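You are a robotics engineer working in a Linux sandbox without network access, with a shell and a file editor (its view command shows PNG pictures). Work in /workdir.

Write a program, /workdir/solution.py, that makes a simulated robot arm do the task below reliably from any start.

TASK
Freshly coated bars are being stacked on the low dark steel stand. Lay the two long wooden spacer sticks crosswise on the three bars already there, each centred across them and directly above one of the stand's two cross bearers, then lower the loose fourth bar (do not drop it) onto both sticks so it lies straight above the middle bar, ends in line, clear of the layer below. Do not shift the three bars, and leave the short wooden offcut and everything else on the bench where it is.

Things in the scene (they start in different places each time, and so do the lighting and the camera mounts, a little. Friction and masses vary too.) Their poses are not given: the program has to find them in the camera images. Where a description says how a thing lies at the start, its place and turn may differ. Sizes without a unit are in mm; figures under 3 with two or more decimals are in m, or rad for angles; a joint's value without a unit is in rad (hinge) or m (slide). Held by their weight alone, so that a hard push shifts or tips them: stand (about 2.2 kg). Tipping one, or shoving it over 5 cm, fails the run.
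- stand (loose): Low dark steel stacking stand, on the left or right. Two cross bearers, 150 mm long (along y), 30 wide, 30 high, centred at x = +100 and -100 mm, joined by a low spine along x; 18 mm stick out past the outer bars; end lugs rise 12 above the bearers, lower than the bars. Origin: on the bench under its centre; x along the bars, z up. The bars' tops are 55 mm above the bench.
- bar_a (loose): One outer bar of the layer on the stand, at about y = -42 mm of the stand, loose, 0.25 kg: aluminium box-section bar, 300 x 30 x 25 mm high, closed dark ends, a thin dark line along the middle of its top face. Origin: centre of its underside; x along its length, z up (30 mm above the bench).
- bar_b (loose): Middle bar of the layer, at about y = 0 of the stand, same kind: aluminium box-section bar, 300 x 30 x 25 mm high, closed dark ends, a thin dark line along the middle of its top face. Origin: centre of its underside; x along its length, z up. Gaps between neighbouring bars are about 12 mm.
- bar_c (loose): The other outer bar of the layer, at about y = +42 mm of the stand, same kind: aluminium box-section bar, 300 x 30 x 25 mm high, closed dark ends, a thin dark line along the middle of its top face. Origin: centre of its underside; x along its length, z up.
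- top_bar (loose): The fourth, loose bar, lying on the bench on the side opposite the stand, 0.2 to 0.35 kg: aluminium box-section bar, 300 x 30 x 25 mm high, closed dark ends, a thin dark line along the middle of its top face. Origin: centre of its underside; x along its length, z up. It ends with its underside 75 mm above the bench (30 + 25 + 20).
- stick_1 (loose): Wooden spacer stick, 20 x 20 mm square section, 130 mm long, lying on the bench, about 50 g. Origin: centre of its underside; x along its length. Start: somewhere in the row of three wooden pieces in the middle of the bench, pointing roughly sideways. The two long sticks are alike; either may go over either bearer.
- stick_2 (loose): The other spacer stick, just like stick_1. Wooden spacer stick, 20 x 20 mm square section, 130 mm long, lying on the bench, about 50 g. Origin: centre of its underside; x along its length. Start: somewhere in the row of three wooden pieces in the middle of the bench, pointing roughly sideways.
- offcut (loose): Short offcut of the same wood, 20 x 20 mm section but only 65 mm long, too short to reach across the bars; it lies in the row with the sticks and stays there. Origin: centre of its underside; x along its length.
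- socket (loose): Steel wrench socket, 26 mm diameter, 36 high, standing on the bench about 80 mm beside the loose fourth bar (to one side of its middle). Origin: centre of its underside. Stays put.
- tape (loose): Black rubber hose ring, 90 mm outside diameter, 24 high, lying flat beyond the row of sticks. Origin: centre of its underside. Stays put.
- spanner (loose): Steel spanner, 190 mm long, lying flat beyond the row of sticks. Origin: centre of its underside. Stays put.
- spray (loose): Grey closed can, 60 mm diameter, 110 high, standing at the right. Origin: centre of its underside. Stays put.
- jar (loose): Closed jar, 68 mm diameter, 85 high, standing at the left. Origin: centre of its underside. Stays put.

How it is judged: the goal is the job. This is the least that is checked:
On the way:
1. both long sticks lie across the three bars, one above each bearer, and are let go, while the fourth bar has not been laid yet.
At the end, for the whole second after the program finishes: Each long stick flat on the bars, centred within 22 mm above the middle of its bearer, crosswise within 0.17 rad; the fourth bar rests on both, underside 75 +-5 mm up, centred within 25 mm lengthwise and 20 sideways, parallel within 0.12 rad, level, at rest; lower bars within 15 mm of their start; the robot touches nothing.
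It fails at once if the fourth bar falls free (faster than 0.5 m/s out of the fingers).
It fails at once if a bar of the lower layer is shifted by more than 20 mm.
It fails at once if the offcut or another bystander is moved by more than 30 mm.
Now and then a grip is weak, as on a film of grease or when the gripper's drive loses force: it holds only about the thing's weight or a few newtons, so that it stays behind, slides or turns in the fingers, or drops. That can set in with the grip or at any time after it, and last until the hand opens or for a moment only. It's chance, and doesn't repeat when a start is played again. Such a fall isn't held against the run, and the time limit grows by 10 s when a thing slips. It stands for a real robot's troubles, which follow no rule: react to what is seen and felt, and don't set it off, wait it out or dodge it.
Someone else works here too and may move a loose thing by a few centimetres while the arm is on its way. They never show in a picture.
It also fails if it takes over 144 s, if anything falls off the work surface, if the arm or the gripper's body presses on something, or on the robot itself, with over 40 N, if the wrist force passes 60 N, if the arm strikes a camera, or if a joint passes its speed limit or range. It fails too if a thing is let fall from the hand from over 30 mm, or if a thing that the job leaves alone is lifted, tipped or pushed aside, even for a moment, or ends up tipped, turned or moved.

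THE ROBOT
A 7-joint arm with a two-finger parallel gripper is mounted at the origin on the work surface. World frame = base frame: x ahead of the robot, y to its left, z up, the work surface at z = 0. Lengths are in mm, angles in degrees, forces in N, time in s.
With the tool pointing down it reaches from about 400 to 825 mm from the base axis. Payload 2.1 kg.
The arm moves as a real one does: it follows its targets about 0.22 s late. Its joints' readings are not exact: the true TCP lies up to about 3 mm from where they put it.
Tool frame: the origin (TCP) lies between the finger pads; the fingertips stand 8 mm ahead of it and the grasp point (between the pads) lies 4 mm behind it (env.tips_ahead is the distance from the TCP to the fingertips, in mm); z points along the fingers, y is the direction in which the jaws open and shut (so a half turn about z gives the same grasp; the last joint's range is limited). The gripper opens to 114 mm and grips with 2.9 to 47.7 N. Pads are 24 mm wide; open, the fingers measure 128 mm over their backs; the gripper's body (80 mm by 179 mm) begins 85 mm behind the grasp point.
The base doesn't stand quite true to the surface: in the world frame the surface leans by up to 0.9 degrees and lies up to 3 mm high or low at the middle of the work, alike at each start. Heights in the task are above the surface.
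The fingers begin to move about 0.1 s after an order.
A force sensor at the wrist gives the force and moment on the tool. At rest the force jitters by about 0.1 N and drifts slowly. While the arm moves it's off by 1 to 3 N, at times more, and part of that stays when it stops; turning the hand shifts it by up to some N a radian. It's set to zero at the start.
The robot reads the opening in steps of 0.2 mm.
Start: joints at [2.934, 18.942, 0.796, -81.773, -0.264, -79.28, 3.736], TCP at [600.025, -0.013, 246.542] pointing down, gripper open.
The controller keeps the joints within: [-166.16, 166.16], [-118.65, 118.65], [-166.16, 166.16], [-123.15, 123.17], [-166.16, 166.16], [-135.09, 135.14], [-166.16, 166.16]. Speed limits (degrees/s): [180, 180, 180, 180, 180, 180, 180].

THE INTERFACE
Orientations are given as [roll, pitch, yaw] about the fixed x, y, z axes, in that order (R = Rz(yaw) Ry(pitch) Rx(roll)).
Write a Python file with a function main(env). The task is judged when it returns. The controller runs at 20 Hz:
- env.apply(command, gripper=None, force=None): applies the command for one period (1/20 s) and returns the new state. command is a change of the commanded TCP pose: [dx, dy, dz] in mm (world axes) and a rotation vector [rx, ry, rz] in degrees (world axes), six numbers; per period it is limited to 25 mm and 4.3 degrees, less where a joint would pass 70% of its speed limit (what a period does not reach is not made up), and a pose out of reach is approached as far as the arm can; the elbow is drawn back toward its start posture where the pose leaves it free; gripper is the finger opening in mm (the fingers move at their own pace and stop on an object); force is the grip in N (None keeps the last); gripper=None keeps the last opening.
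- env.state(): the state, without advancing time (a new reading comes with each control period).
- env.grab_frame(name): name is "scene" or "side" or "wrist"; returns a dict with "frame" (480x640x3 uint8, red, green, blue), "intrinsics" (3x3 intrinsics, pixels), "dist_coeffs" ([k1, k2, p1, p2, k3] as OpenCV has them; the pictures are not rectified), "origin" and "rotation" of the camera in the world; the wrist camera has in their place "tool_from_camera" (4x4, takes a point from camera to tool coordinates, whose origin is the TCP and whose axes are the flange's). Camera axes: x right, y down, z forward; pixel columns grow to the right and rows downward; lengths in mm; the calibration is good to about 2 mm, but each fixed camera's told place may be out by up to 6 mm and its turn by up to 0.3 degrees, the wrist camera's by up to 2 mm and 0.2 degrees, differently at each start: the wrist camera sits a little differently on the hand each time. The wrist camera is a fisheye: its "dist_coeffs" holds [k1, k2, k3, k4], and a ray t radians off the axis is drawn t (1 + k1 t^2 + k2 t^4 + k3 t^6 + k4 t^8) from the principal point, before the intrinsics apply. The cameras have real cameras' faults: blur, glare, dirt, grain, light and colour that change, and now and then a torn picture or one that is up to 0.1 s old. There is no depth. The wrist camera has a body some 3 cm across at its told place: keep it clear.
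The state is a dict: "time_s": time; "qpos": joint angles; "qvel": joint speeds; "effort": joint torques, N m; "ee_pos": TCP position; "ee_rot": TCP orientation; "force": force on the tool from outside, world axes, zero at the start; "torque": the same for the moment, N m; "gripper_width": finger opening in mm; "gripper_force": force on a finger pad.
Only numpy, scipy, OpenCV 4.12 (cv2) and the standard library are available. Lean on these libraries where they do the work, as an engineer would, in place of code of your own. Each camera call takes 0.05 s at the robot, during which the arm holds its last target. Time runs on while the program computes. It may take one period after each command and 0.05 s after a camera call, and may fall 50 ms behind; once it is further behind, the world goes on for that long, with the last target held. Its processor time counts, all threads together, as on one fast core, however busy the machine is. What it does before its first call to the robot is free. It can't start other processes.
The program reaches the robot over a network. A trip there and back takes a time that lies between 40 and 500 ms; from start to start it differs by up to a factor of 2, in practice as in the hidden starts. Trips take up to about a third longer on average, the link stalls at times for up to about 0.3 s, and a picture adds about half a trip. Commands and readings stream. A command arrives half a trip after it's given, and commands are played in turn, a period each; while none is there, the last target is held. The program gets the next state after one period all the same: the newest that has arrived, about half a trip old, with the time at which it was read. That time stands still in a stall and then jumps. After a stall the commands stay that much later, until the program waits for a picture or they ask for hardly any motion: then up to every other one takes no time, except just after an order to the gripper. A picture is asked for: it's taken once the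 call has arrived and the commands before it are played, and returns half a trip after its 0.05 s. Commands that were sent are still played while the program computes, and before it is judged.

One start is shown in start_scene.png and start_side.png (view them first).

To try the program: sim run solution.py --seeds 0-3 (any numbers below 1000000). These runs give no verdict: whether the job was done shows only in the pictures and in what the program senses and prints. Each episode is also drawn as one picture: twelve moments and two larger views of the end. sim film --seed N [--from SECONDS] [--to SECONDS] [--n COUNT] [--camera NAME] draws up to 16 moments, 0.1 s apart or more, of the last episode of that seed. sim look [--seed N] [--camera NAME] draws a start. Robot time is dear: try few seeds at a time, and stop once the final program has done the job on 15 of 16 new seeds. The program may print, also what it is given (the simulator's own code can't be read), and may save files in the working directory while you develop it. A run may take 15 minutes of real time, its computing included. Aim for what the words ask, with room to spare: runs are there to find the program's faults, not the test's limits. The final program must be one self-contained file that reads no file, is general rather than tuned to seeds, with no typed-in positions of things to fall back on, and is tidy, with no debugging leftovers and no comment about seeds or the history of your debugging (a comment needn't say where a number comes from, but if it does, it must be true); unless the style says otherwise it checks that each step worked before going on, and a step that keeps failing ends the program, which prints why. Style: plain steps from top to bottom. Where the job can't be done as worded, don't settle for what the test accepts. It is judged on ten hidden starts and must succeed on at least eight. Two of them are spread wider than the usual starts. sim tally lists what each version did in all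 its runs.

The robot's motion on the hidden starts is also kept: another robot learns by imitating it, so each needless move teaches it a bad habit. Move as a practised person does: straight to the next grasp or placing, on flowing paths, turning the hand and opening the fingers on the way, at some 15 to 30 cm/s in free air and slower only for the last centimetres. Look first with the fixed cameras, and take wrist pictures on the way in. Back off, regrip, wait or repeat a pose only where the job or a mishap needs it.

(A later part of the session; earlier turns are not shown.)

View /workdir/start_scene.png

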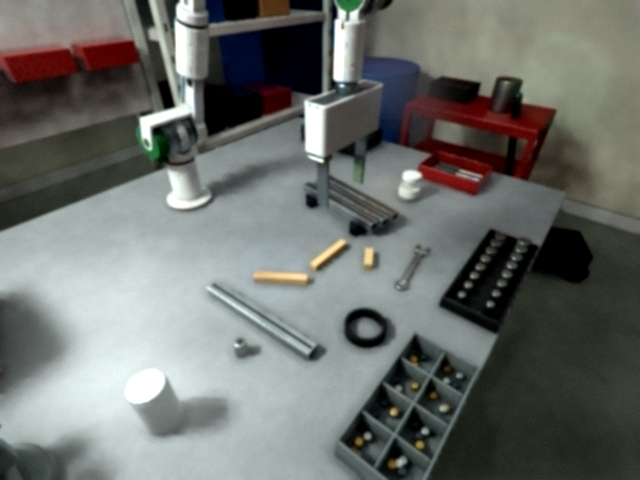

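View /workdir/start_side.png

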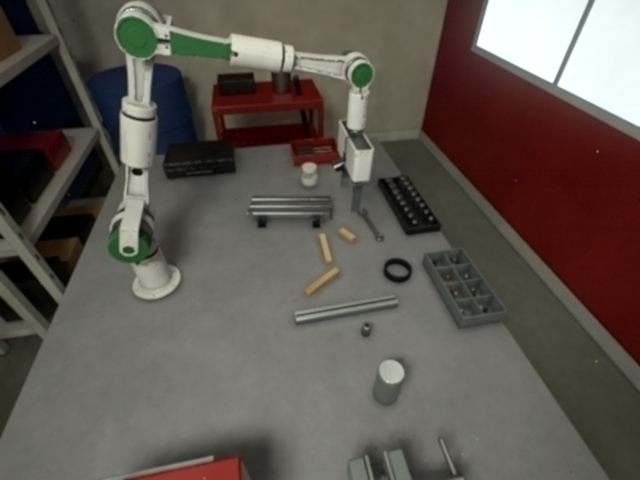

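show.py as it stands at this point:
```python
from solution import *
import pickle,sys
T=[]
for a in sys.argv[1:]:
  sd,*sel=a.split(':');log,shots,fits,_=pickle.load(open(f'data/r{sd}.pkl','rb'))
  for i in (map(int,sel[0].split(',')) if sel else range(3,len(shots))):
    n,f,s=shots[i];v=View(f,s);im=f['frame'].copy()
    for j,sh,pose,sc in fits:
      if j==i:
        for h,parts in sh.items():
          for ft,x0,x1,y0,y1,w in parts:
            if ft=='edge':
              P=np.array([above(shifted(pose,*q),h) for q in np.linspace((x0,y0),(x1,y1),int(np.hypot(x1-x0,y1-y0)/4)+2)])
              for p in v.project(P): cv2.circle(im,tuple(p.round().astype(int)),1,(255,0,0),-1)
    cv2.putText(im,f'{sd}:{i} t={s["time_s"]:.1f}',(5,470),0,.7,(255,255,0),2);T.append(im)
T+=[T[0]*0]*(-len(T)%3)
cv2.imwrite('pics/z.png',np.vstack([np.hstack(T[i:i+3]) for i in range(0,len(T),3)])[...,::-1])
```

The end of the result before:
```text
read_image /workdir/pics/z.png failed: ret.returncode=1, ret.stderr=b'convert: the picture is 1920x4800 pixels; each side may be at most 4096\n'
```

```bash
cd /workdir; python3 show.py 24:3,10,11,13,15,19,21,22 25:4,5,7,8,9,10,11; cat > lg.py <<'E'
import pickle,sys,numpy as np
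np.set_printoptions(precision=1,suppress=True,linewidth=200)
log=pickle.load(open(f'data/r{sys.argv[1]}.pkl','rb'))[0]
for c,g,s in log[::int(sys.argv[4]) if len(sys.argv)>4 else 1]:
    if float(sys.argv[2])<s['time_s']<float(sys.argv[3]): print('%.2f'%s['time_s'],c[[0,1,2,5]],g,s['ee_pos'],s['ee_rot'],s['force'],'w%.1f f%.1f'%(s['gripper_width'],s['gripper_force']),'q4 %.0f'%s['qpos'][3])
E
python3 lg.py 24 35.8 38.6; python3 lg.py 25 9 15 3
```

View /workdir/pics/z.png

```text
35.83 [ 0.   0.  -2.2  0. ] 62 [425.1 361.8  93.3] [-180.    -0.1   50.3] [ 0.3 -0.6  0.3] w62.0 f0.0 q4 -103
35.92 [ 0.   0.  -2.2  0. ] 62 [425.5 364.2  77.5] [-179.9   -0.1   50.4] [-0.3 -0.1  0.7] w62.0 f0.0 q4 -103
35.98 [ 0.   0.  -2.2  0. ] 62 [425.6 365.6  67.3] [-179.9   -0.1   50.5] [ 0.5  0.  -0.3] w62.0 f0.0 q4 -103
36.02 [ 0.   0.  -2.2  0. ] 62 [425.6 366.5  59.3] [-179.9   -0.1   50.5] [-0.2 -0.7  0.2] w62.0 f0.0 q4 -104
36.07 [ 0.   0.  -2.2  0. ] 62 [425.5 367.1  53.3] [-179.9   -0.1   50.6] [ 0.4  0.1 -0.1] w62.0 f0.0 q4 -104
36.11 [ 0.   0.  -1.8  0. ] 62 [425.2 367.7  47.7] [-179.9   -0.1   50.6] [ 0.6 -0.2 -0.2] w62.0 f0.0 q4 -104
36.15 [ 0.   0.  -0.6  0. ] 62 [424.9 368.1  42.7] [-179.9   -0.1   50.7] [ 0.5  0.6 -0.4] w62.0 f0.0 q4 -104
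36.19 [0. 0. 0. 0.] 62 [424.4 368.7  38.2] [-179.9   -0.1   50.7] [ 0.7 -0.  -0. ] w62.0 f0.0 q4 -104
36.23 [0. 0. 0. 0.] 62 [423.9 369.3  34.4] [-179.9   -0.1   50.8] [ 0.1 -0.2 -0.2] w62.0 f0.0 q4 -105
36.32 [0. 0. 0. 0.] 0 [423.5 369.6  28.3] [-179.9   -0.1   50.8] [ 0.3 -0.2 -0.2] w62.0 f0.0 q4 -105
36.37 [0. 0. 0. 0.] 0 [423.4 369.6  25.3] [-180.    -0.1   50.9] [ 0.5  0.  -0.6] w62.0 f0.0 q4 -105
36.42 [0. 0. 0. 0.] 0 [423.6 369.3  22.5] [-180.    -0.1   50.8] [ 0.2 -0.2 -0.2] w62.0 f0.0 q4 -105
36.48 [0. 0. 0. 0.] 0 [424.  368.5  19.5] [-180.    -0.    50.8] [ 0.2 -0.2 -0.3] w62.0 f0.0 q4 -105
36.52 [0. 0. 0. 0.] 0 [424.4 368.   17.5] [-180.    -0.    50.7] [ 0.  -0.1 -0.3] w62.0 f0.0 q4 -105
36.56 [0. 0. 0. 0.] 0 [424.6 367.5  15.7] [-180.    -0.    50.7] [ 0.3  0.1 -0.4] w62.0 f0.0 q4 -105
36.62 [0. 0. 0. 0.] 0 [425.1 366.9  13.8] [-180.    -0.    50.6] [ 0.7 -0.2 -0.6] w62.0 f0.0 q4 -105
36.67 [0. 0. 0. 0.] 0 [425.5 366.3  12.6] [-180.    -0.    50.5] [-0.  -0.2 -0.5] w62.0 f0.0 q4 -105
36.73 [0. 0. 0. 0.] 0 [425.8 365.7  11.8] [180.    0.   50.5] [ 0.4 -0.8 -0.2] w61.0 f0.0 q4 -105
36.76 [0. 0. 0. 0.] 0 [425.6 365.7  11.4] [180.    0.   50.5] [ 0.4 -0.4 -0.7] w58.3 f0.0 q4 -105
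36.81 [0. 0. 0. 0.] 0 [425.2 365.8  10.9] [-180.     0.    50.5] [ 0.5 -0.4 -0.4] w52.6 f0.0 q4 -105
36.86 [0. 0. 0. 0.] 0 [424.8 365.8  10.5] [-180.     0.1   50.5] [ 0.1 -0.4 -0.3] w46.3 f0.0 q4 -105
36.90 [0. 0. 0. 0.] 0 [424.5 365.7  10.2] [-180.     0.1   50.6] [-0.2 -0.4 -0.3] w40.7 f0.0 q4 -105
36.97 [0. 0. 0. 0.] 0 [424.5 365.2  10. ] [180.    0.1  50.4] [ 0.9 -0.8 -0.1] w31.9 f0.0 q4 -105
37.01 [0. 0. 0. 0.] 0 [424.2 365.2   9.9] [180.    0.1  50.5] [ 0.3 -0.6  0.7] w29.9 f22.0 q4 -105
37.06 [0.  0.  1.3 0. ] 0 [424.2 365.2   9.9] [180.    0.1  50.5] [ 0.5 -0.7  0.8] w29.9 f22.0 q4 -105
37.11 [0.  0.  2.2 0. ] 0 [424.2 365.2   9.9] [180.    0.1  50.5] [ 0.7 -0.9  0.4] w29.9 f22.0 q4 -105
37.16 [0.  0.  4.3 0. ] 0 [424.1 365.4   9.9] [180.    0.1  50.4] [ 0.8 -1.   0.1] w29.9 f22.0 q4 -105
37.22 [0. 0. 6. 0.] 0 [424.  365.6   9.9] [-180.     0.2   50.4] [ 0.5 -0.7 -0.1] w29.9 f17.1 q4 -105
37.27 [0.  0.  7.7 0. ] 0 [423.9 365.7   9.9] [-180.     0.2   50.4] [ 0.3 -0.4 -0.5] w29.9 f16.7 q4 -105
37.32 [0.  0.  9.5 0. ] 0 [423.9 365.9   9.9] [-180.     0.2   50.4] [ 0.2 -0.7 -0.3] w29.9 f16.7 q4 -105
37.34 [ 0.   0.  11.2  0. ] 0 [423.9 366.    9.9] [-180.     0.2   50.4] [ 0.3 -0.7 -0.7] w29.9 f16.7 q4 -105
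37.39 [ 0.   0.  12.9  0. ] 0 [423.8 366.1   9.9] [-180.     0.2   50.4] [ 0.4 -0.7 -1. ] w29.9 f16.7 q4 -105
37.48 [ 0.   0.  13.9  0. ] 0 [423.9 366.4  10.1] [-180.     0.1   50.5] [ 0.4 -0.4 -1.7] w29.9 f16.7 q4 -105
37.52 [ 0.   0.  13.9  0. ] 0 [423.9 366.5  10.4] [-180.     0.1   50.5] [ 0.2 -0.6 -1.6] w29.9 f16.7 q4 -105
37.57 [ 0.  -0.1 13.9 -0. ] 0 [424.  366.7  10.9] [-179.9    0.1   50.5] [ 0.3 -0.4 -2. ] w29.9 f16.7 q4 -105
37.62 [ 1.4 -4.1 12.9 -0.4] 0 [424.1 366.8  12.2] [-179.9    0.1   50.6] [ 0.3  0.1 -2.4] w29.9 f16.7 q4 -104
37.66 [ 3.2 -9.4  9.1 -0.8] 0 [423.9 366.5  14.9] [-179.9    0.2   50.6] [-0.3 -0.1 -2.7] w29.9 f16.7 q4 -104
37.67 [  3.9 -11.5   5.6  -1. ] 0 [423.9 366.5  16.3] [-179.9    0.2   50.6] [-0.2  0.2 -2.2] w29.9 f16.7 q4 -104
37.73 [  4.1 -12.2   3.5  -1. ] 0 [423.9 366.5  21.9] [-179.9    0.2   50.6] [ 0.1  0.3 -2.7] w29.9 f16.7 q4 -104
37.80 [  4.2 -12.5   2.1  -1.1] 0 [424.5 366.6  33.7] [-180.     0.2   50.7] [-0.1  0.5 -1.5] w22.5 f0.0 q4 -103
37.84 [  4.2 -12.6   1.3  -1.1] 0 [425.2 367.   41.8] [-180.     0.1   50.8] [ 0.6  0.1 -0.5] w11.4 f0.0 q4 -103
37.89 [  3.4 -10.1   1.   -0.9] 0 [425.4 367.2  52.6] [-180.     0.1   50.8] [-0.5 -0.2 -0.4] w4.0 f0.0 q4 -103
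37.92 [ 2.5 -7.5  0.8 -0.6] 0 [425.5 367.4  60.3] [180.    0.   50.8] [0.4 0.3 0.1] w2.0 f0.0 q4 -102
37.98 [ 1.7 -5.   0.5 -0.4] 0 [425.7 367.5  72.6] [180.    0.   50.8] [ 0.  -0.6  0.6] w0.7 f0.0 q4 -101
38.06 [ 0.8 -2.5  0.3 -0.2] 0 [426.  366.9  93.7] [180.   -0.1  50.7] [-0.1 -0.7  0.7] w0.5 f0.0 q4 -100
38.08 [0. 0. 0. 0.] 62 [425.9 366.6  97.8] [180.   -0.1  50.7] [0.7 0.  0.2] w0.5 f0.0 q4 -100
38.12 [0. 0. 0. 0.] 62 [426.3 363.9 108.9] [-179.9   -0.2   50.5] [-1.   0.6  1.6] w0.5 f0.0 q4 -100
38.20 [0. 0. 0. 0.] 62 [430.3 352.8 122.1] [180.   -0.2  49.6] [-0.5 -0.3  0.3] w0.5 f0.0 q4 -99
38.27 [0. 0. 0. 0.] 62 [435.  339.1 130.3] [180.   -0.1  48.4] [-0.6 -0.6 -0.1] w0.5 f0.0 q4 -99
38.32 [0. 0. 0. 0.] 62 [440.  328.2 135.4] [179.9  -0.2  47.4] [-0.2 -0.1 -0.3] w0.5 f0.0 q4 -99
38.34 [0. 0. 0. 0.] 62 [442.7 322.9 137.4] [179.9  -0.3  46.9] [ 0.  -0.3  0.5] w0.5 f0.0 q4 -99
38.39 [0.  0.  0.8 0. ] 62 [446.9 311.5 140.1] [179.9  -0.3  45.9] [-1.4  0.4 -0.2] w0.5 f0.0 q4 -100
38.46 [0.  0.  2.5 0. ] 62 [451.8 296.7 142.1] [179.9  -0.2  44.5] [-1.1 -0.1 -0. ] w0.5 f0.0 q4 -100
38.50 [0.  0.  4.1 0. ] 62 [454.1 288.5 143. ] [179.7  -0.1  43.9] [ 0.8 -1.2  0.4] w0.5 f0.0 q4 -100
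38.55 [0.  0.  5.1 0. ] 62 [454.1 282.4 143.6] [179.8   0.3  43.5] [ 0.3 -1.3  0.5] w3.3 f0.0 q4 -100
9.02 [-5.4 12.2  0.  -1. ] 0 [432.2 -55.2 103.8] [179.9  -0.  -68.1] [-0.2 -0.1 -0.8] w19.9 f14.0 q4 -115
9.17 [-5.4 12.2  0.  -1. ] 0 [423.1 -25.2 120. ] [-179.8   -0.1  -70.4] [-0.5 -0.2 -0.3] w19.9 f14.0 q4 -115
9.32 [-4.4 10.1  0.  -0.9] 0 [407.3  11.7 126. ] [-179.7    0.   -73.4] [ 0.6  0.6 -0.8] w19.9 f14.0 q4 -117
9.46 [-3.   6.9  0.  -0.6] 0 [393.2  44.1 127.3] [-179.8    0.   -76.2] [-0.4 -0.1 -0. ] w19.9 f14.0 q4 -119
9.58 [-1.6  3.7  0.  -0.3] 0 [379.9  74.7 127.8] [-179.8    0.1  -79. ] [ 0.1  0.8 -1.1] w19.9 f14.0 q4 -120
9.72 [-0.3  0.7  0.  -0.1] 0 [365.6 107.4 127.9] [-179.8    0.1  -81.7] [-0.4 -0.  -0.6] w19.9 f14.0 q4 -121
9.86 [0. 0. 0. 0.] 0 [350.4 142.  128. ] [-179.8    0.1  -84.7] [-1.1  0.4 -1.3] w19.9 f14.0 q4 -122
9.98 [0. 0. 0. 0.] 0 [337.2 172.1 128.1] [-179.8    0.1  -87.3] [-0.3  0.2 -0.5] w19.9 f14.0 q4 -122
11.32 [ 0.1 -0.3 -2.3  0.2] 0 [291.7 266.6 127.1] [180.  -0. -95.] [-0.4  0.5 -0.3] w19.9 f14.0 q4 -120
11.47 [ 0.3 -0.8 -6.9  0.4] 0 [291.7 266.6 127.1] [180.  -0. -95.] [-0.4  0.7 -0.3] w19.9 f14.0 q4 -120
11.62 [ 0.1 -0.2 -5.4  0.1] 0 [291.7 266.6 127.2] [180.  -0. -95.] [-0.3  0.5 -0.2] w19.9 f14.0 q4 -120
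11.78 [ 0.  0. -3.  0.] 0 [291.7 266.6 127.1] [180.  -0. -95.] [-0.2  0.4 -0.4] w19.9 f14.0 q4 -120
11.92 [ 0.   0.  -2.2  0. ] 0 [291.9 266.5 125.8] [180.   -0.1 -94.9] [-0.2  0.2 -0.3] w19.9 f14.0 q4 -120
12.00 [ 0.   0.  -2.2  0. ] 0 [293.2 267.1 121.7] [-179.9    0.1  -94.5] [-0.1  0.9  0.6] w19.9 f14.0 q4 -121
12.22 [0. 0. 0. 0.] 0 [293.9 264.2  97.4] [-180.     0.   -93.5] [-0.5  0.3  0. ] w19.9 f14.0 q4 -122
12.36 [0. 0. 0. 0.] 0 [294.4 262.8  85.3] [180.   -0.  -93.4] [ 0.3 -0.1 -0.3] w19.9 f14.0 q4 -122
12.43 [0. 0. 0. 0.] 0 [294.3 262.9  80.8] [180.   -0.  -93.3] [-0.2  0.4 -1.2] w19.9 f14.0 q4 -122
12.66 [0. 0. 0. 0.] 0 [293.7 263.1  68.9] [180.   -0.  -93.2] [-0.3  0.2 -0.6] w19.9 f14.0 q4 -123
12.83 [0. 0. 0. 0.] 0 [293.4 263.1  64.7] [180.   -0.  -93.1] [-0.5  0.1  8.4] w19.9 f14.0 q4 -123
12.97 [0. 0. 0. 0.] 38 [293.3 263.1  64.7] [-180.    -0.   -93.1] [-0.6  0.1 12.3] w19.9 f14.0 q4 -123
13.12 [0. 0. 0. 0.] 38 [293.3 263.1  64.7] [-180.    -0.   -93.1] [-0.6 -0.2 12.8] w19.9 f14.0 q4 -123
13.97 [0.  0.  2.3 0. ] 38 [293.3 263.2  62.6] [-180.    -0.   -93.1] [-0.3  0.5  0.2] w38.1 f0.0 q4 -123
14.10 [0.  0.  7.6 0. ] 38 [293.2 263.1  62.6] [180.   -0.  -93.1] [-0.4  0.4  0.2] w38.1 f0.0 q4 -123
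14.29 [ 5.  -6.5  3.7  2.5] 38 [293.2 263.1  62.6] [180.   -0.  -93.1] [-0.3  0.7  0.2] w38.1 f0.0 q4 -123
14.43 [ 5.6 -7.3  1.2  2.8] 38 [293.2 263.1  62.6] [180.   -0.  -93.1] [-0.4  0.5 -0. ] w38.1 f0.0 q4 -123
14.57 [ 5.7 -7.3  0.4  2.8] 38 [293.1 263.   62.7] [180.   -0.  -93.1] [-0.2  0.7  0. ] w38.1 f0.0 q4 -123
14.75 [ 5.7 -7.3  0.   2.8] 38 [290.7 260.2  74.1] [179.6  -0.5 -93. ] [-0.5  0.4 -0.8] w38.1 f0.0 q4 -122
14.85 [ 5.7 -7.3  0.   2.8] 38 [293.8 261.8  86.6] [179.9   0.  -91.1] [-0.9  1.2  0.3] w38.1 f0.0 q4 -121
```

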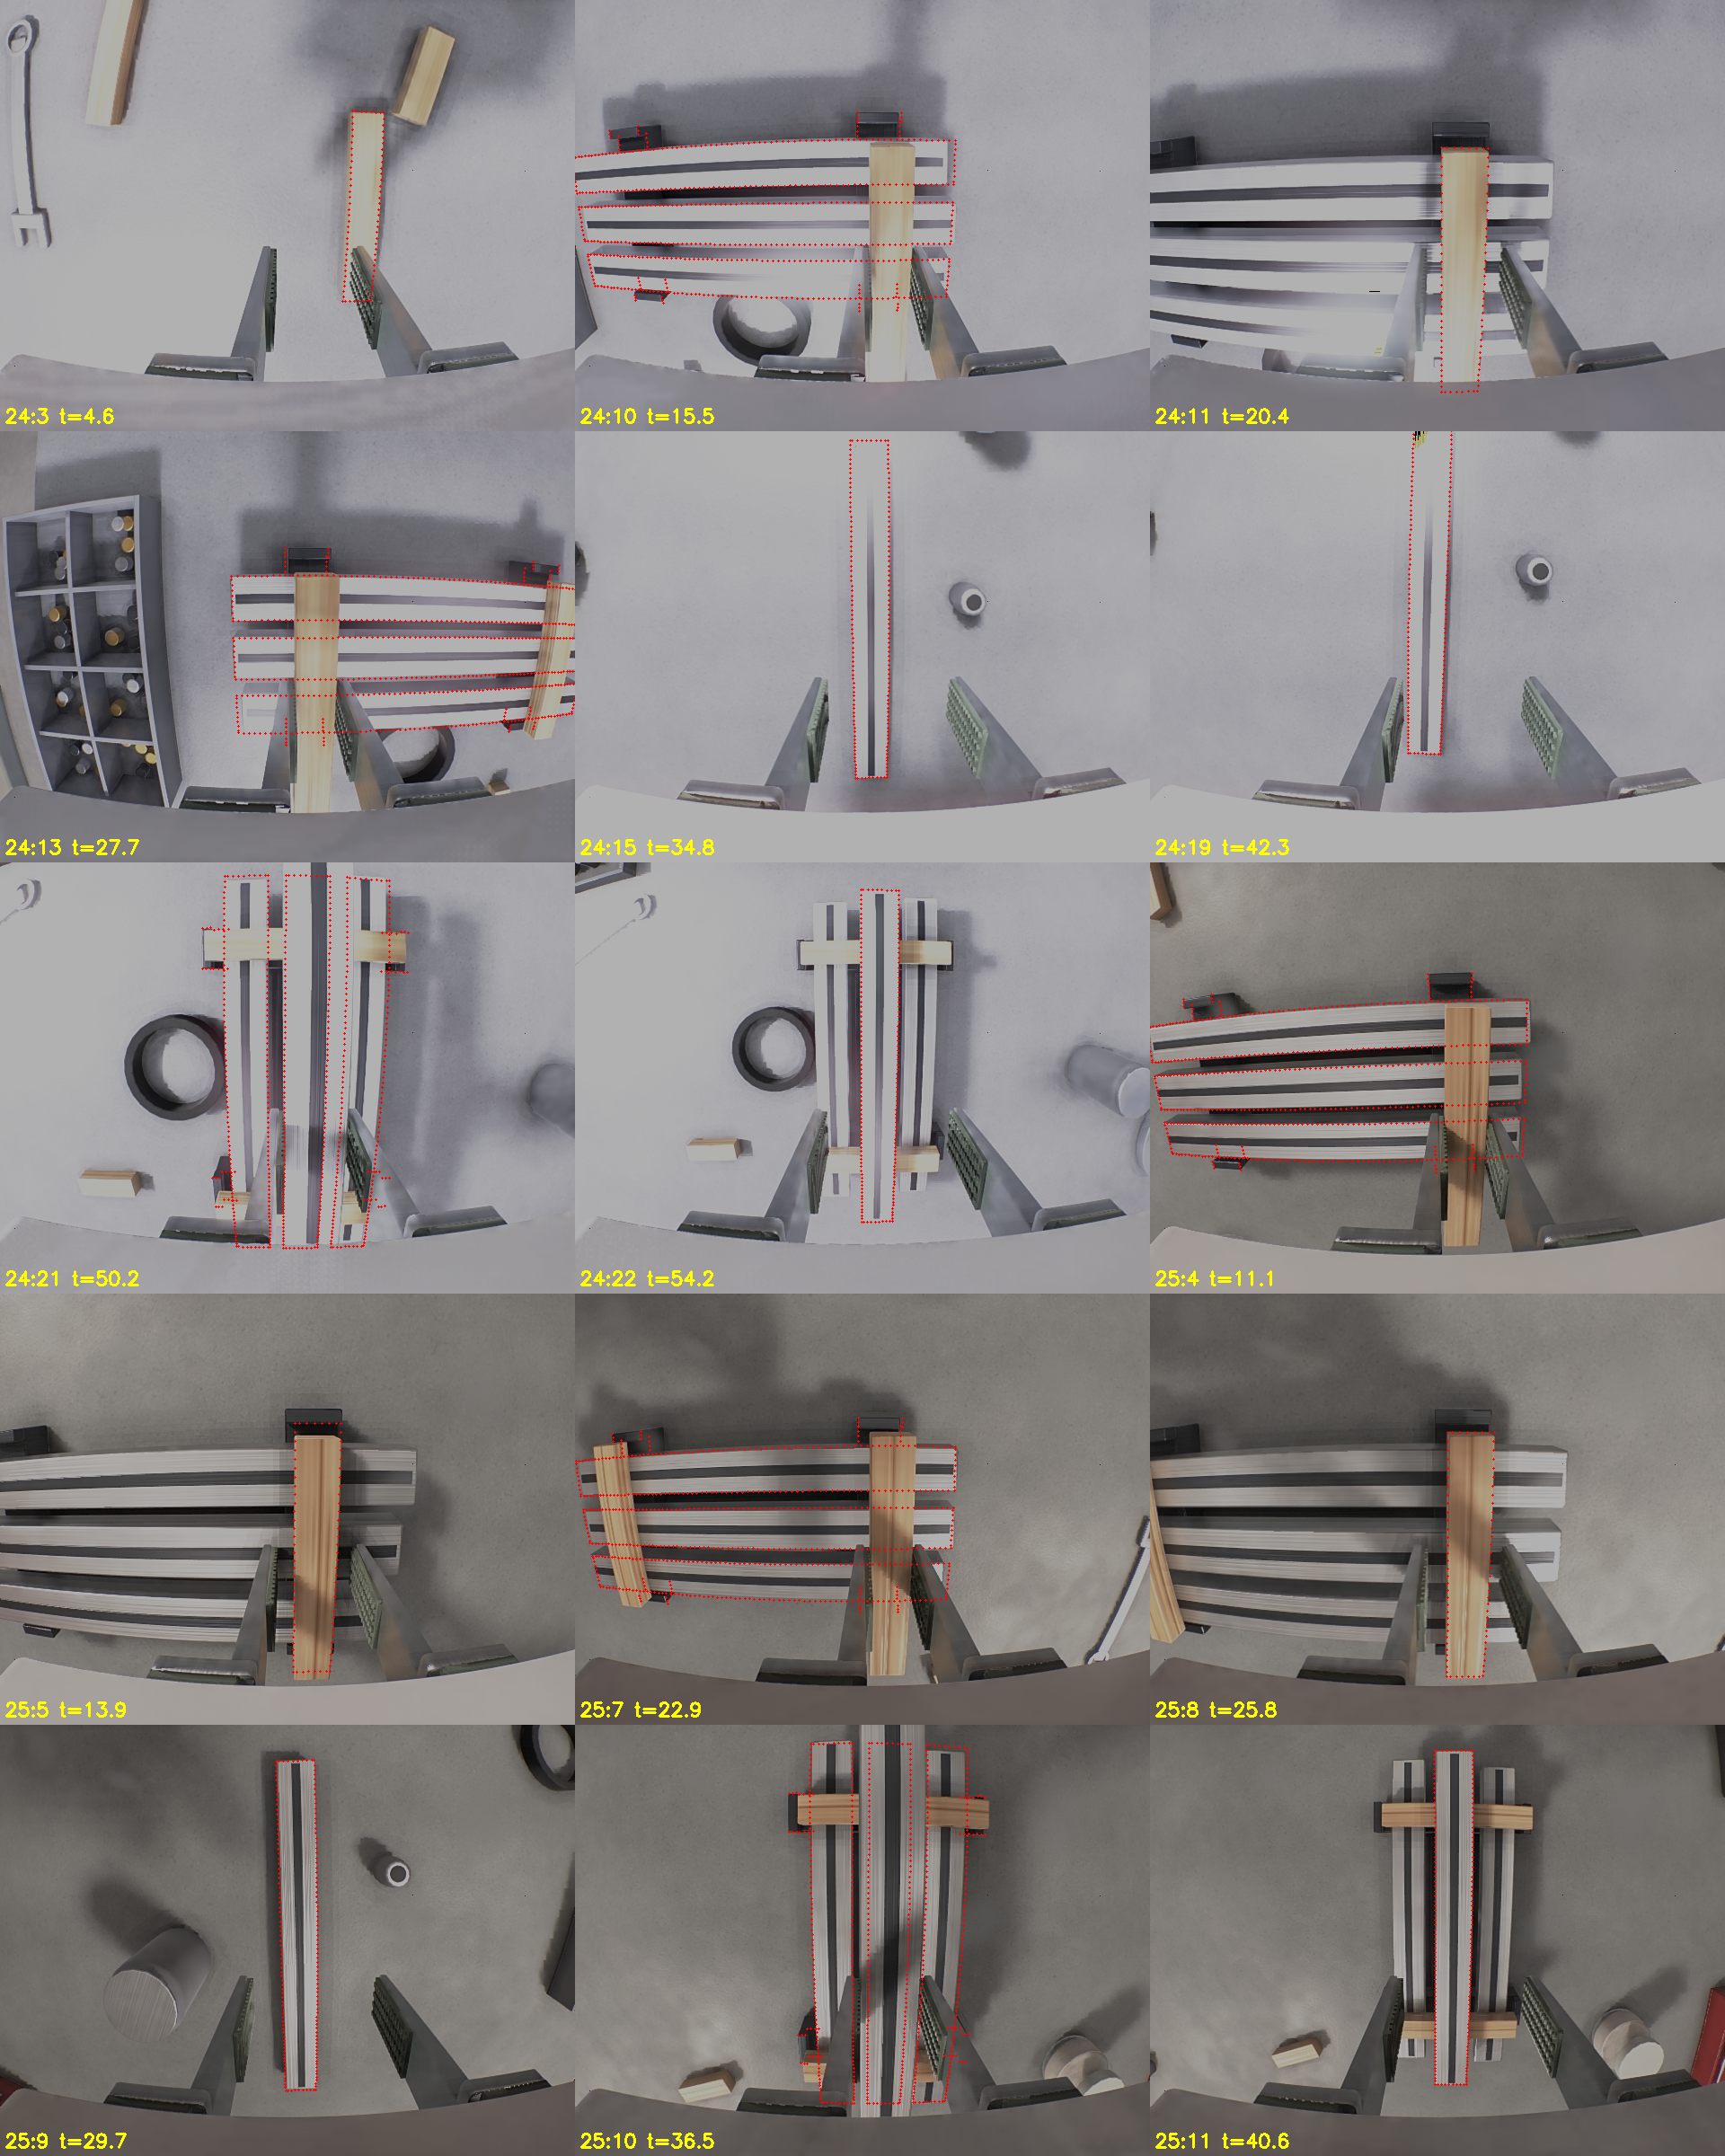

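```bash
cd /workdir; cat > fk.py <<'E'
import pickle,numpy as np
from scipy.spatial.transform import Rotation as R
np.set_printoptions(precision=1,suppress=True,linewidth=200)
S=[s for k in(3,24,25) for _,_,s in pickle.load(open(f'data/r{k}.pkl','rb'))[0]][::3]
Q=np.array([s['qpos'] for s in S]);P=np.array([s['ee_pos'] for s in S]);E=R.from_euler('xyz',[s['ee_rot'] for s in S],degrees=True)
import itertools
best=[]
for sg in itertools.product((1,-1),repeat=5):
    r=R.identity(len(Q));cols=[]
    for i,(ax,s) in enumerate(zip('zyzyzy',(1,)+sg)):
        r=r*R.from_euler(ax,s*Q[:,i],degrees=True)
        if i in(0,1,3,5): cols.append(r.as_matrix())
    A=np.concatenate(cols,2).reshape(-1,12);k=np.linalg.lstsq(A,P.ravel())[0];best.append((np.std(A@k-P.ravel()),sg,k))
for b in sorted(best,key=lambda b:b[0])[:2]:print(b)
print(Q.min(0),Q.max(0))
E
python3 fk.py; python3 lg.py 24 45.5 53 4;python3 lg.py 24 16 20 3
```

```text
(np.float64(2.340560538506531e-13), (1, 1, -1, 1, -1), array([ -0. ,  33.2, 213.6,   0. ,  33.2, 475. ,  -0. , -67.3, 451.5,   0. , -36.1, 332.2]))
(np.float64(0.6143697514823285), (1, 1, -1, 1, 1), array([   0.4,   33.4, -115.8,    0.6,   33.4,  473.9,    1.2,  -67.6,  451.1,    0.9,  -36.1,    0.1]))
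[ -26.8   -1.5  -18.4 -122.8   -7.9  -79.1 -140.1] [ 57.9  46.5  21.1 -59.8  10.1 -43.8 142.8]
45.52 [0. 0. 0. 0.] 0 [422.9 366.9  20.5] [180.   -0.   50.5] [ 0.3 -0.2 -0.2] w62.0 f0.0 q4 -103
45.75 [0. 0. 0. 0.] 0 [422.7 366.8  12.4] [-180.    -0.    50.5] [-0.2 -0.1 -0.2] w62.0 f0.0 q4 -104
45.92 [0. 0. 0. 0.] 0 [422.7 366.8  11. ] [180.   -0.   50.5] [-0.1 -0.4 -0.1] w48.4 f0.0 q4 -104
46.11 [0.  0.  2.2 0. ] 0 [422.8 366.7  10.7] [180.   -0.   50.5] [ 0.1 -0.3  0.3] w29.9 f22.0 q4 -104
46.34 [0.  0.  9.5 0. ] 0 [422.8 366.7  10.7] [180.   -0.   50.5] [ 0.1 -0.1  2. ] w29.9 f22.0 q4 -104
46.53 [ 0.   0.  13.9  0. ] 0 [422.8 366.7  10.6] [180.   -0.1  50.5] [0.6 0.5 2.7] w29.9 f22.0 q4 -104
46.74 [  4.  -11.6   5.5  -1. ] 0 [419.1 363.8  13.9] [-179.9    0.7   50.5] [-0.6  0.1 -3.7] w29.9 f22.0 q4 -104
46.95 [  4.3 -12.6   0.6  -1.1] 0 [421.4 365.7  46.9] [-179.9    0.3   50.5] [ 0.9 -0.1 -3.1] w29.9 f22.0 q4 -102
47.15 [  4.3 -12.6  -0.   -1.1] 0 [422.  365.2  95.9] [-180.     0.2   50.5] [ 1.1  0.4 -2.3] w29.9 f22.0 q4 -100
47.33 [  4.3 -12.6  -0.   -1.1] 0 [430.2 341.3 126.6] [-179.9    0.1   48.6] [-0.5 -0.1 -1.6] w29.9 f22.0 q4 -99
47.52 [  4.3 -12.6  -0.   -1.1] 0 [449.9 293.6 140.5] [179.9  -0.1  44.3] [ 0.2 -0.9 -2.2] w29.9 f22.0 q4 -100
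47.73 [  4.3 -12.6  -0.   -1.1] 0 [467.5 239.8 142.1] [180.    0.   39.7] [-0.6  0.3 -2.9] w29.9 f22.0 q4 -101
47.92 [  4.3 -12.6  -0.   -1.1] 0 [483.3 193.4 142.3] [180.    0.   35.8] [ 0.1 -0.2 -2.6] w29.9 f22.0 q4 -101
48.14 [  4.3 -12.6  -0.   -1.1] 0 [500.3 135.8 142.3] [-179.9    0.1   30.9] [-0.1  1.3 -3.2] w29.9 f22.0 q4 -101
48.29 [  4.3 -12.6  -0.   -1.1] 0 [513.4  98.1 142.2] [-180.    -0.    27.7] [-0.   0.7 -3.3] w29.9 f22.0 q4 -100
48.53 [  4.3 -12.6  -0.   -1.1] 0 [534.1  37.4 142.2] [-179.9   -0.    22.5] [ 1.2  0.8 -2.8] w29.9 f22.0 q4 -98
48.75 [  4.  -11.6  -0.   -1. ] 0 [552.8 -17.1 142.1] [-179.9   -0.    17.8] [ 0.3 -0.5 -2.6] w29.9 f22.0 q4 -95
48.95 [ 2.4 -7.2 -0.  -0.6] 0 [570.1 -67.4 142.1] [-179.9   -0.    13.5] [-1.6 -0.1 -2.6] w29.9 f22.0 q4 -92
49.13 [ 0.9 -2.7 -0.  -0.2] 0 [ 585.8 -114.1  142.2] [-180.    -0.     9.5] [-0.8 -0.2 -2.6] w29.9 f22.0 q4 -88
49.23 [0. 0. 0. 0.] 0 [ 593.8 -140.3  142.4] [180.    0.    7.3] [-0.3 -1.3 -2.6] w29.9 f22.0 q4 -86
49.52 [0. 0. 0. 0.] 0 [ 611.1 -197.4  142.2] [179.9   0.    2.5] [ 0.4 -0.2 -2.2] w29.9 f22.0 q4 -81
50.48 [-0.1  0.4 -3.9 -0.1] 0 [ 624.  -217.3  140.7] [180.    0.    0.9] [ 0.1 -0.1 -2.3] w29.9 f22.0 q4 -78
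50.70 [-0.   0.1 -5.3 -0. ] 0 [ 623.9 -218.2  141.7] [180.   -0.1   0.8] [ 0.1  0.  -2.4] w29.9 f22.0 q4 -78
50.91 [ 0.   0.  -2.2  0. ] 0 [ 623.4 -218.2  139.9] [180.   -0.1   0.7] [ 0.1  0.4 -2.3] w29.9 f22.0 q4 -79
51.09 [ 0.   0.  -2.1  0. ] 0 [ 623.3 -217.4  129.6] [179.9  -0.3   0.5] [ 0.2  0.5 -2.5] w29.9 f22.0 q4 -80
51.31 [0. 0. 0. 0.] 0 [ 622.4 -216.3  107.7] [180.   -0.1   0.3] [-0.1  0.9 -2.4] w29.9 f22.0 q4 -81
51.47 [0. 0. 0. 0.] 0 [ 622.3 -216.3   97.6] [180.   -0.    0.3] [-0.2 -0.2 -2.4] w29.9 f22.0 q4 -82
51.69 [0. 0. 0. 0.] 0 [ 622.2 -216.3   87.6] [-180.    -0.     0.3] [-0.   0.8 -1.9] w29.9 f22.0 q4 -83
51.89 [0. 0. 0. 0.] 0 [ 622.3 -216.3   84.6] [180.    0.    0.3] [0.1 0.3 0.8] w29.9 f22.0 q4 -83
52.10 [0. 0. 0. 0.] 62 [ 622.3 -216.3   84.5] [-180.     0.1    0.3] [-0.3  0.9  5.9] w29.9 f22.0 q4 -83
52.29 [0.  0.  4.3 0. ] 62 [ 622.3 -216.4   84.5] [-180.     0.1    0.3] [-0.3  0.6  5.7] w29.9 f22.0 q4 -83
52.48 [ 0.   0.  11.2  0. ] 62 [ 622.3 -216.5   82.4] [180.    0.1   0.3] [-0.2  0.1  0.1] w42.4 f0.0 q4 -83
52.69 [ 0.   0.  11.5  0. ] 62 [ 621.8 -216.2   83.9] [-180.     0.1    0.3] [-0.   0.1 -0.1] w61.5 f0.0 q4 -83
52.88 [0.  0.  6.6 0. ] 62 [ 619.5 -215.5   96.8] [-179.9    0.4    0.3] [-0.3 -0.1 -0.2] w62.0 f0.0 q4 -83
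52.88 [0.  0.  1.8 0. ] 62 [ 619.5 -215.5   96.8] [-179.9    0.4    0.3] [-0.3 -0.1 -0.2] w62.0 f0.0 q4 -83
16.09 [ 0.  -0.  -3.7  0. ] 0 [ 520.4 -212.5  125.8] [180.   -0.  -89.9] [ 0.3  0.4 -0.4] w19.9 f9.3 q4 -96
16.28 [ 0.   0.  -2.1  0. ] 0 [ 522.  -214.   116.7] [-179.7   -0.1  -89.9] [ 0.8  0.7 -0.6] w19.9 f9.3 q4 -96
16.43 [ 0.   0.  -2.1  0. ] 0 [ 521.8 -214.5  100.1] [-179.9   -0.1  -89.8] [ 0.6  0.4 -1.3] w19.9 f9.3 q4 -97
16.57 [ 0.   0.  -0.6  0. ] 0 [ 521.6 -214.6   85.5] [-180.    -0.   -89.7] [ 0.1 -0.2 -0.1] w19.9 f9.3 q4 -98
16.74 [0. 0. 0. 0.] 0 [ 521.6 -214.7   75.5] [-180.    -0.   -89.6] [ 0.1  0.4 -0.4] w19.9 f9.3 q4 -99
16.89 [0. 0. 0. 0.] 0 [ 521.7 -214.8   69.3] [-180.    -0.   -89.6] [ 1.   0.4 -1. ] w19.9 f9.3 q4 -99
16.98 [0. 0. 0. 0.] 0 [ 521.6 -214.7   66. ] [180.   -0.  -89.7] [ 0.3 -0.1 -1.1] w19.9 f9.3 q4 -99
17.19 [0. 0. 0. 0.] 0 [ 521.6 -214.8   63.5] [180.   -0.  -89.7] [0.7 0.5 1. ] w19.9 f9.3 q4 -99
17.32 [0. 0. 0. 0.] 0 [ 521.6 -214.8   62.8] [180.   -0.  -89.7] [0.3 0.6 0.9] w19.9 f9.3 q4 -99
17.48 [0. 0. 0. 0.] 0 [ 521.6 -214.8   62. ] [180.   -0.  -89.7] [0.7 0.5 1. ] w19.9 f9.3 q4 -100
17.63 [ 0.   0.  -0.5  0. ] 0 [ 521.6 -214.8   61.4] [179.9  -0.  -89.7] [0.3 0.6 0.7] w19.9 f9.3 q4 -100
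17.77 [0. 0. 0. 0.] 0 [ 521.6 -214.7   61.2] [179.9   0.  -89.7] [0.6 0.5 0.1] w19.9 f9.3 q4 -100
17.92 [0. 0. 0. 0.] 0 [ 521.3 -214.5   61.3] [179.9   0.  -89.7] [ 0.6  0.2 -0.6] w19.9 f9.3 q4 -100
18.08 [0. 0. 0. 0.] 0 [ 521.3 -214.5   61.7] [179.9   0.  -89.7] [ 0.4  0.6 -0.7] w19.9 f9.3 q4 -100
18.24 [0. 0. 0. 0.] 0 [ 521.4 -214.6   61.2] [179.9   0.  -89.7] [0.4 0.9 0.8] w19.9 f9.3 q4 -100
18.39 [0. 0. 0. 0.] 0 [ 521.4 -214.6   61. ] [179.9   0.  -89.7] [0.6 0.9 0.8] w19.9 f9.3 q4 -100
18.53 [0. 0. 0. 0.] 0 [ 521.4 -214.6   60.8] [180.    0.  -89.7] [0.5 1.  0.8] w19.9 f9.3 q4 -100
18.68 [0. 0. 0. 0.] 0 [ 521.4 -214.7   60.7] [180.    0.  -89.7] [0.8 1.  0.6] w19.9 f9.3 q4 -100
18.82 [ 0.   0.  -1.1  0. ] 0 [ 521.4 -214.7   60.6] [180.    0.  -89.7] [1.  0.7 0.9] w19.9 f9.3 q4 -100
18.98 [0. 0. 0. 0.] 0 [ 521.4 -214.7   60.6] [180.    0.  -89.7] [0.8 0.7 0.7] w19.9 f9.3 q4 -100
19.12 [0. 0. 0. 0.] 0 [ 521.4 -214.7   60.6] [180.    0.  -89.7] [0.9 0.6 1. ] w20.0 f9.3 q4 -100
19.28 [0. 0. 0. 0.] 0 [ 521.4 -214.7   60.1] [180.    0.  -89.7] [0.6 0.6 0.6] w20.0 f9.3 q4 -100
19.43 [0. 0. 0. 0.] 0 [ 521.4 -214.7   59.6] [180.   -0.  -89.7] [0.6 0.6 1. ] w20.0 f9.3 q4 -100
19.59 [0. 0. 0. 0.] 0 [ 521.4 -214.7   59.2] [180.    0.  -89.7] [0.4 0.6 1.4] w20.0 f9.4 q4 -100
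19.72 [0. 0. 0. 0.] 38 [ 521.7 -214.8   59.2] [-180.    -0.   -89.7] [0.4 0.8 2.3] w20.0 f9.4 q4 -100
19.82 [0. 0. 0. 0.] 38 [ 521.9 -214.9   59.2] [-180.    -0.   -89.7] [0.2 0.7 3.2] w20.0 f9.5 q4 -100
```

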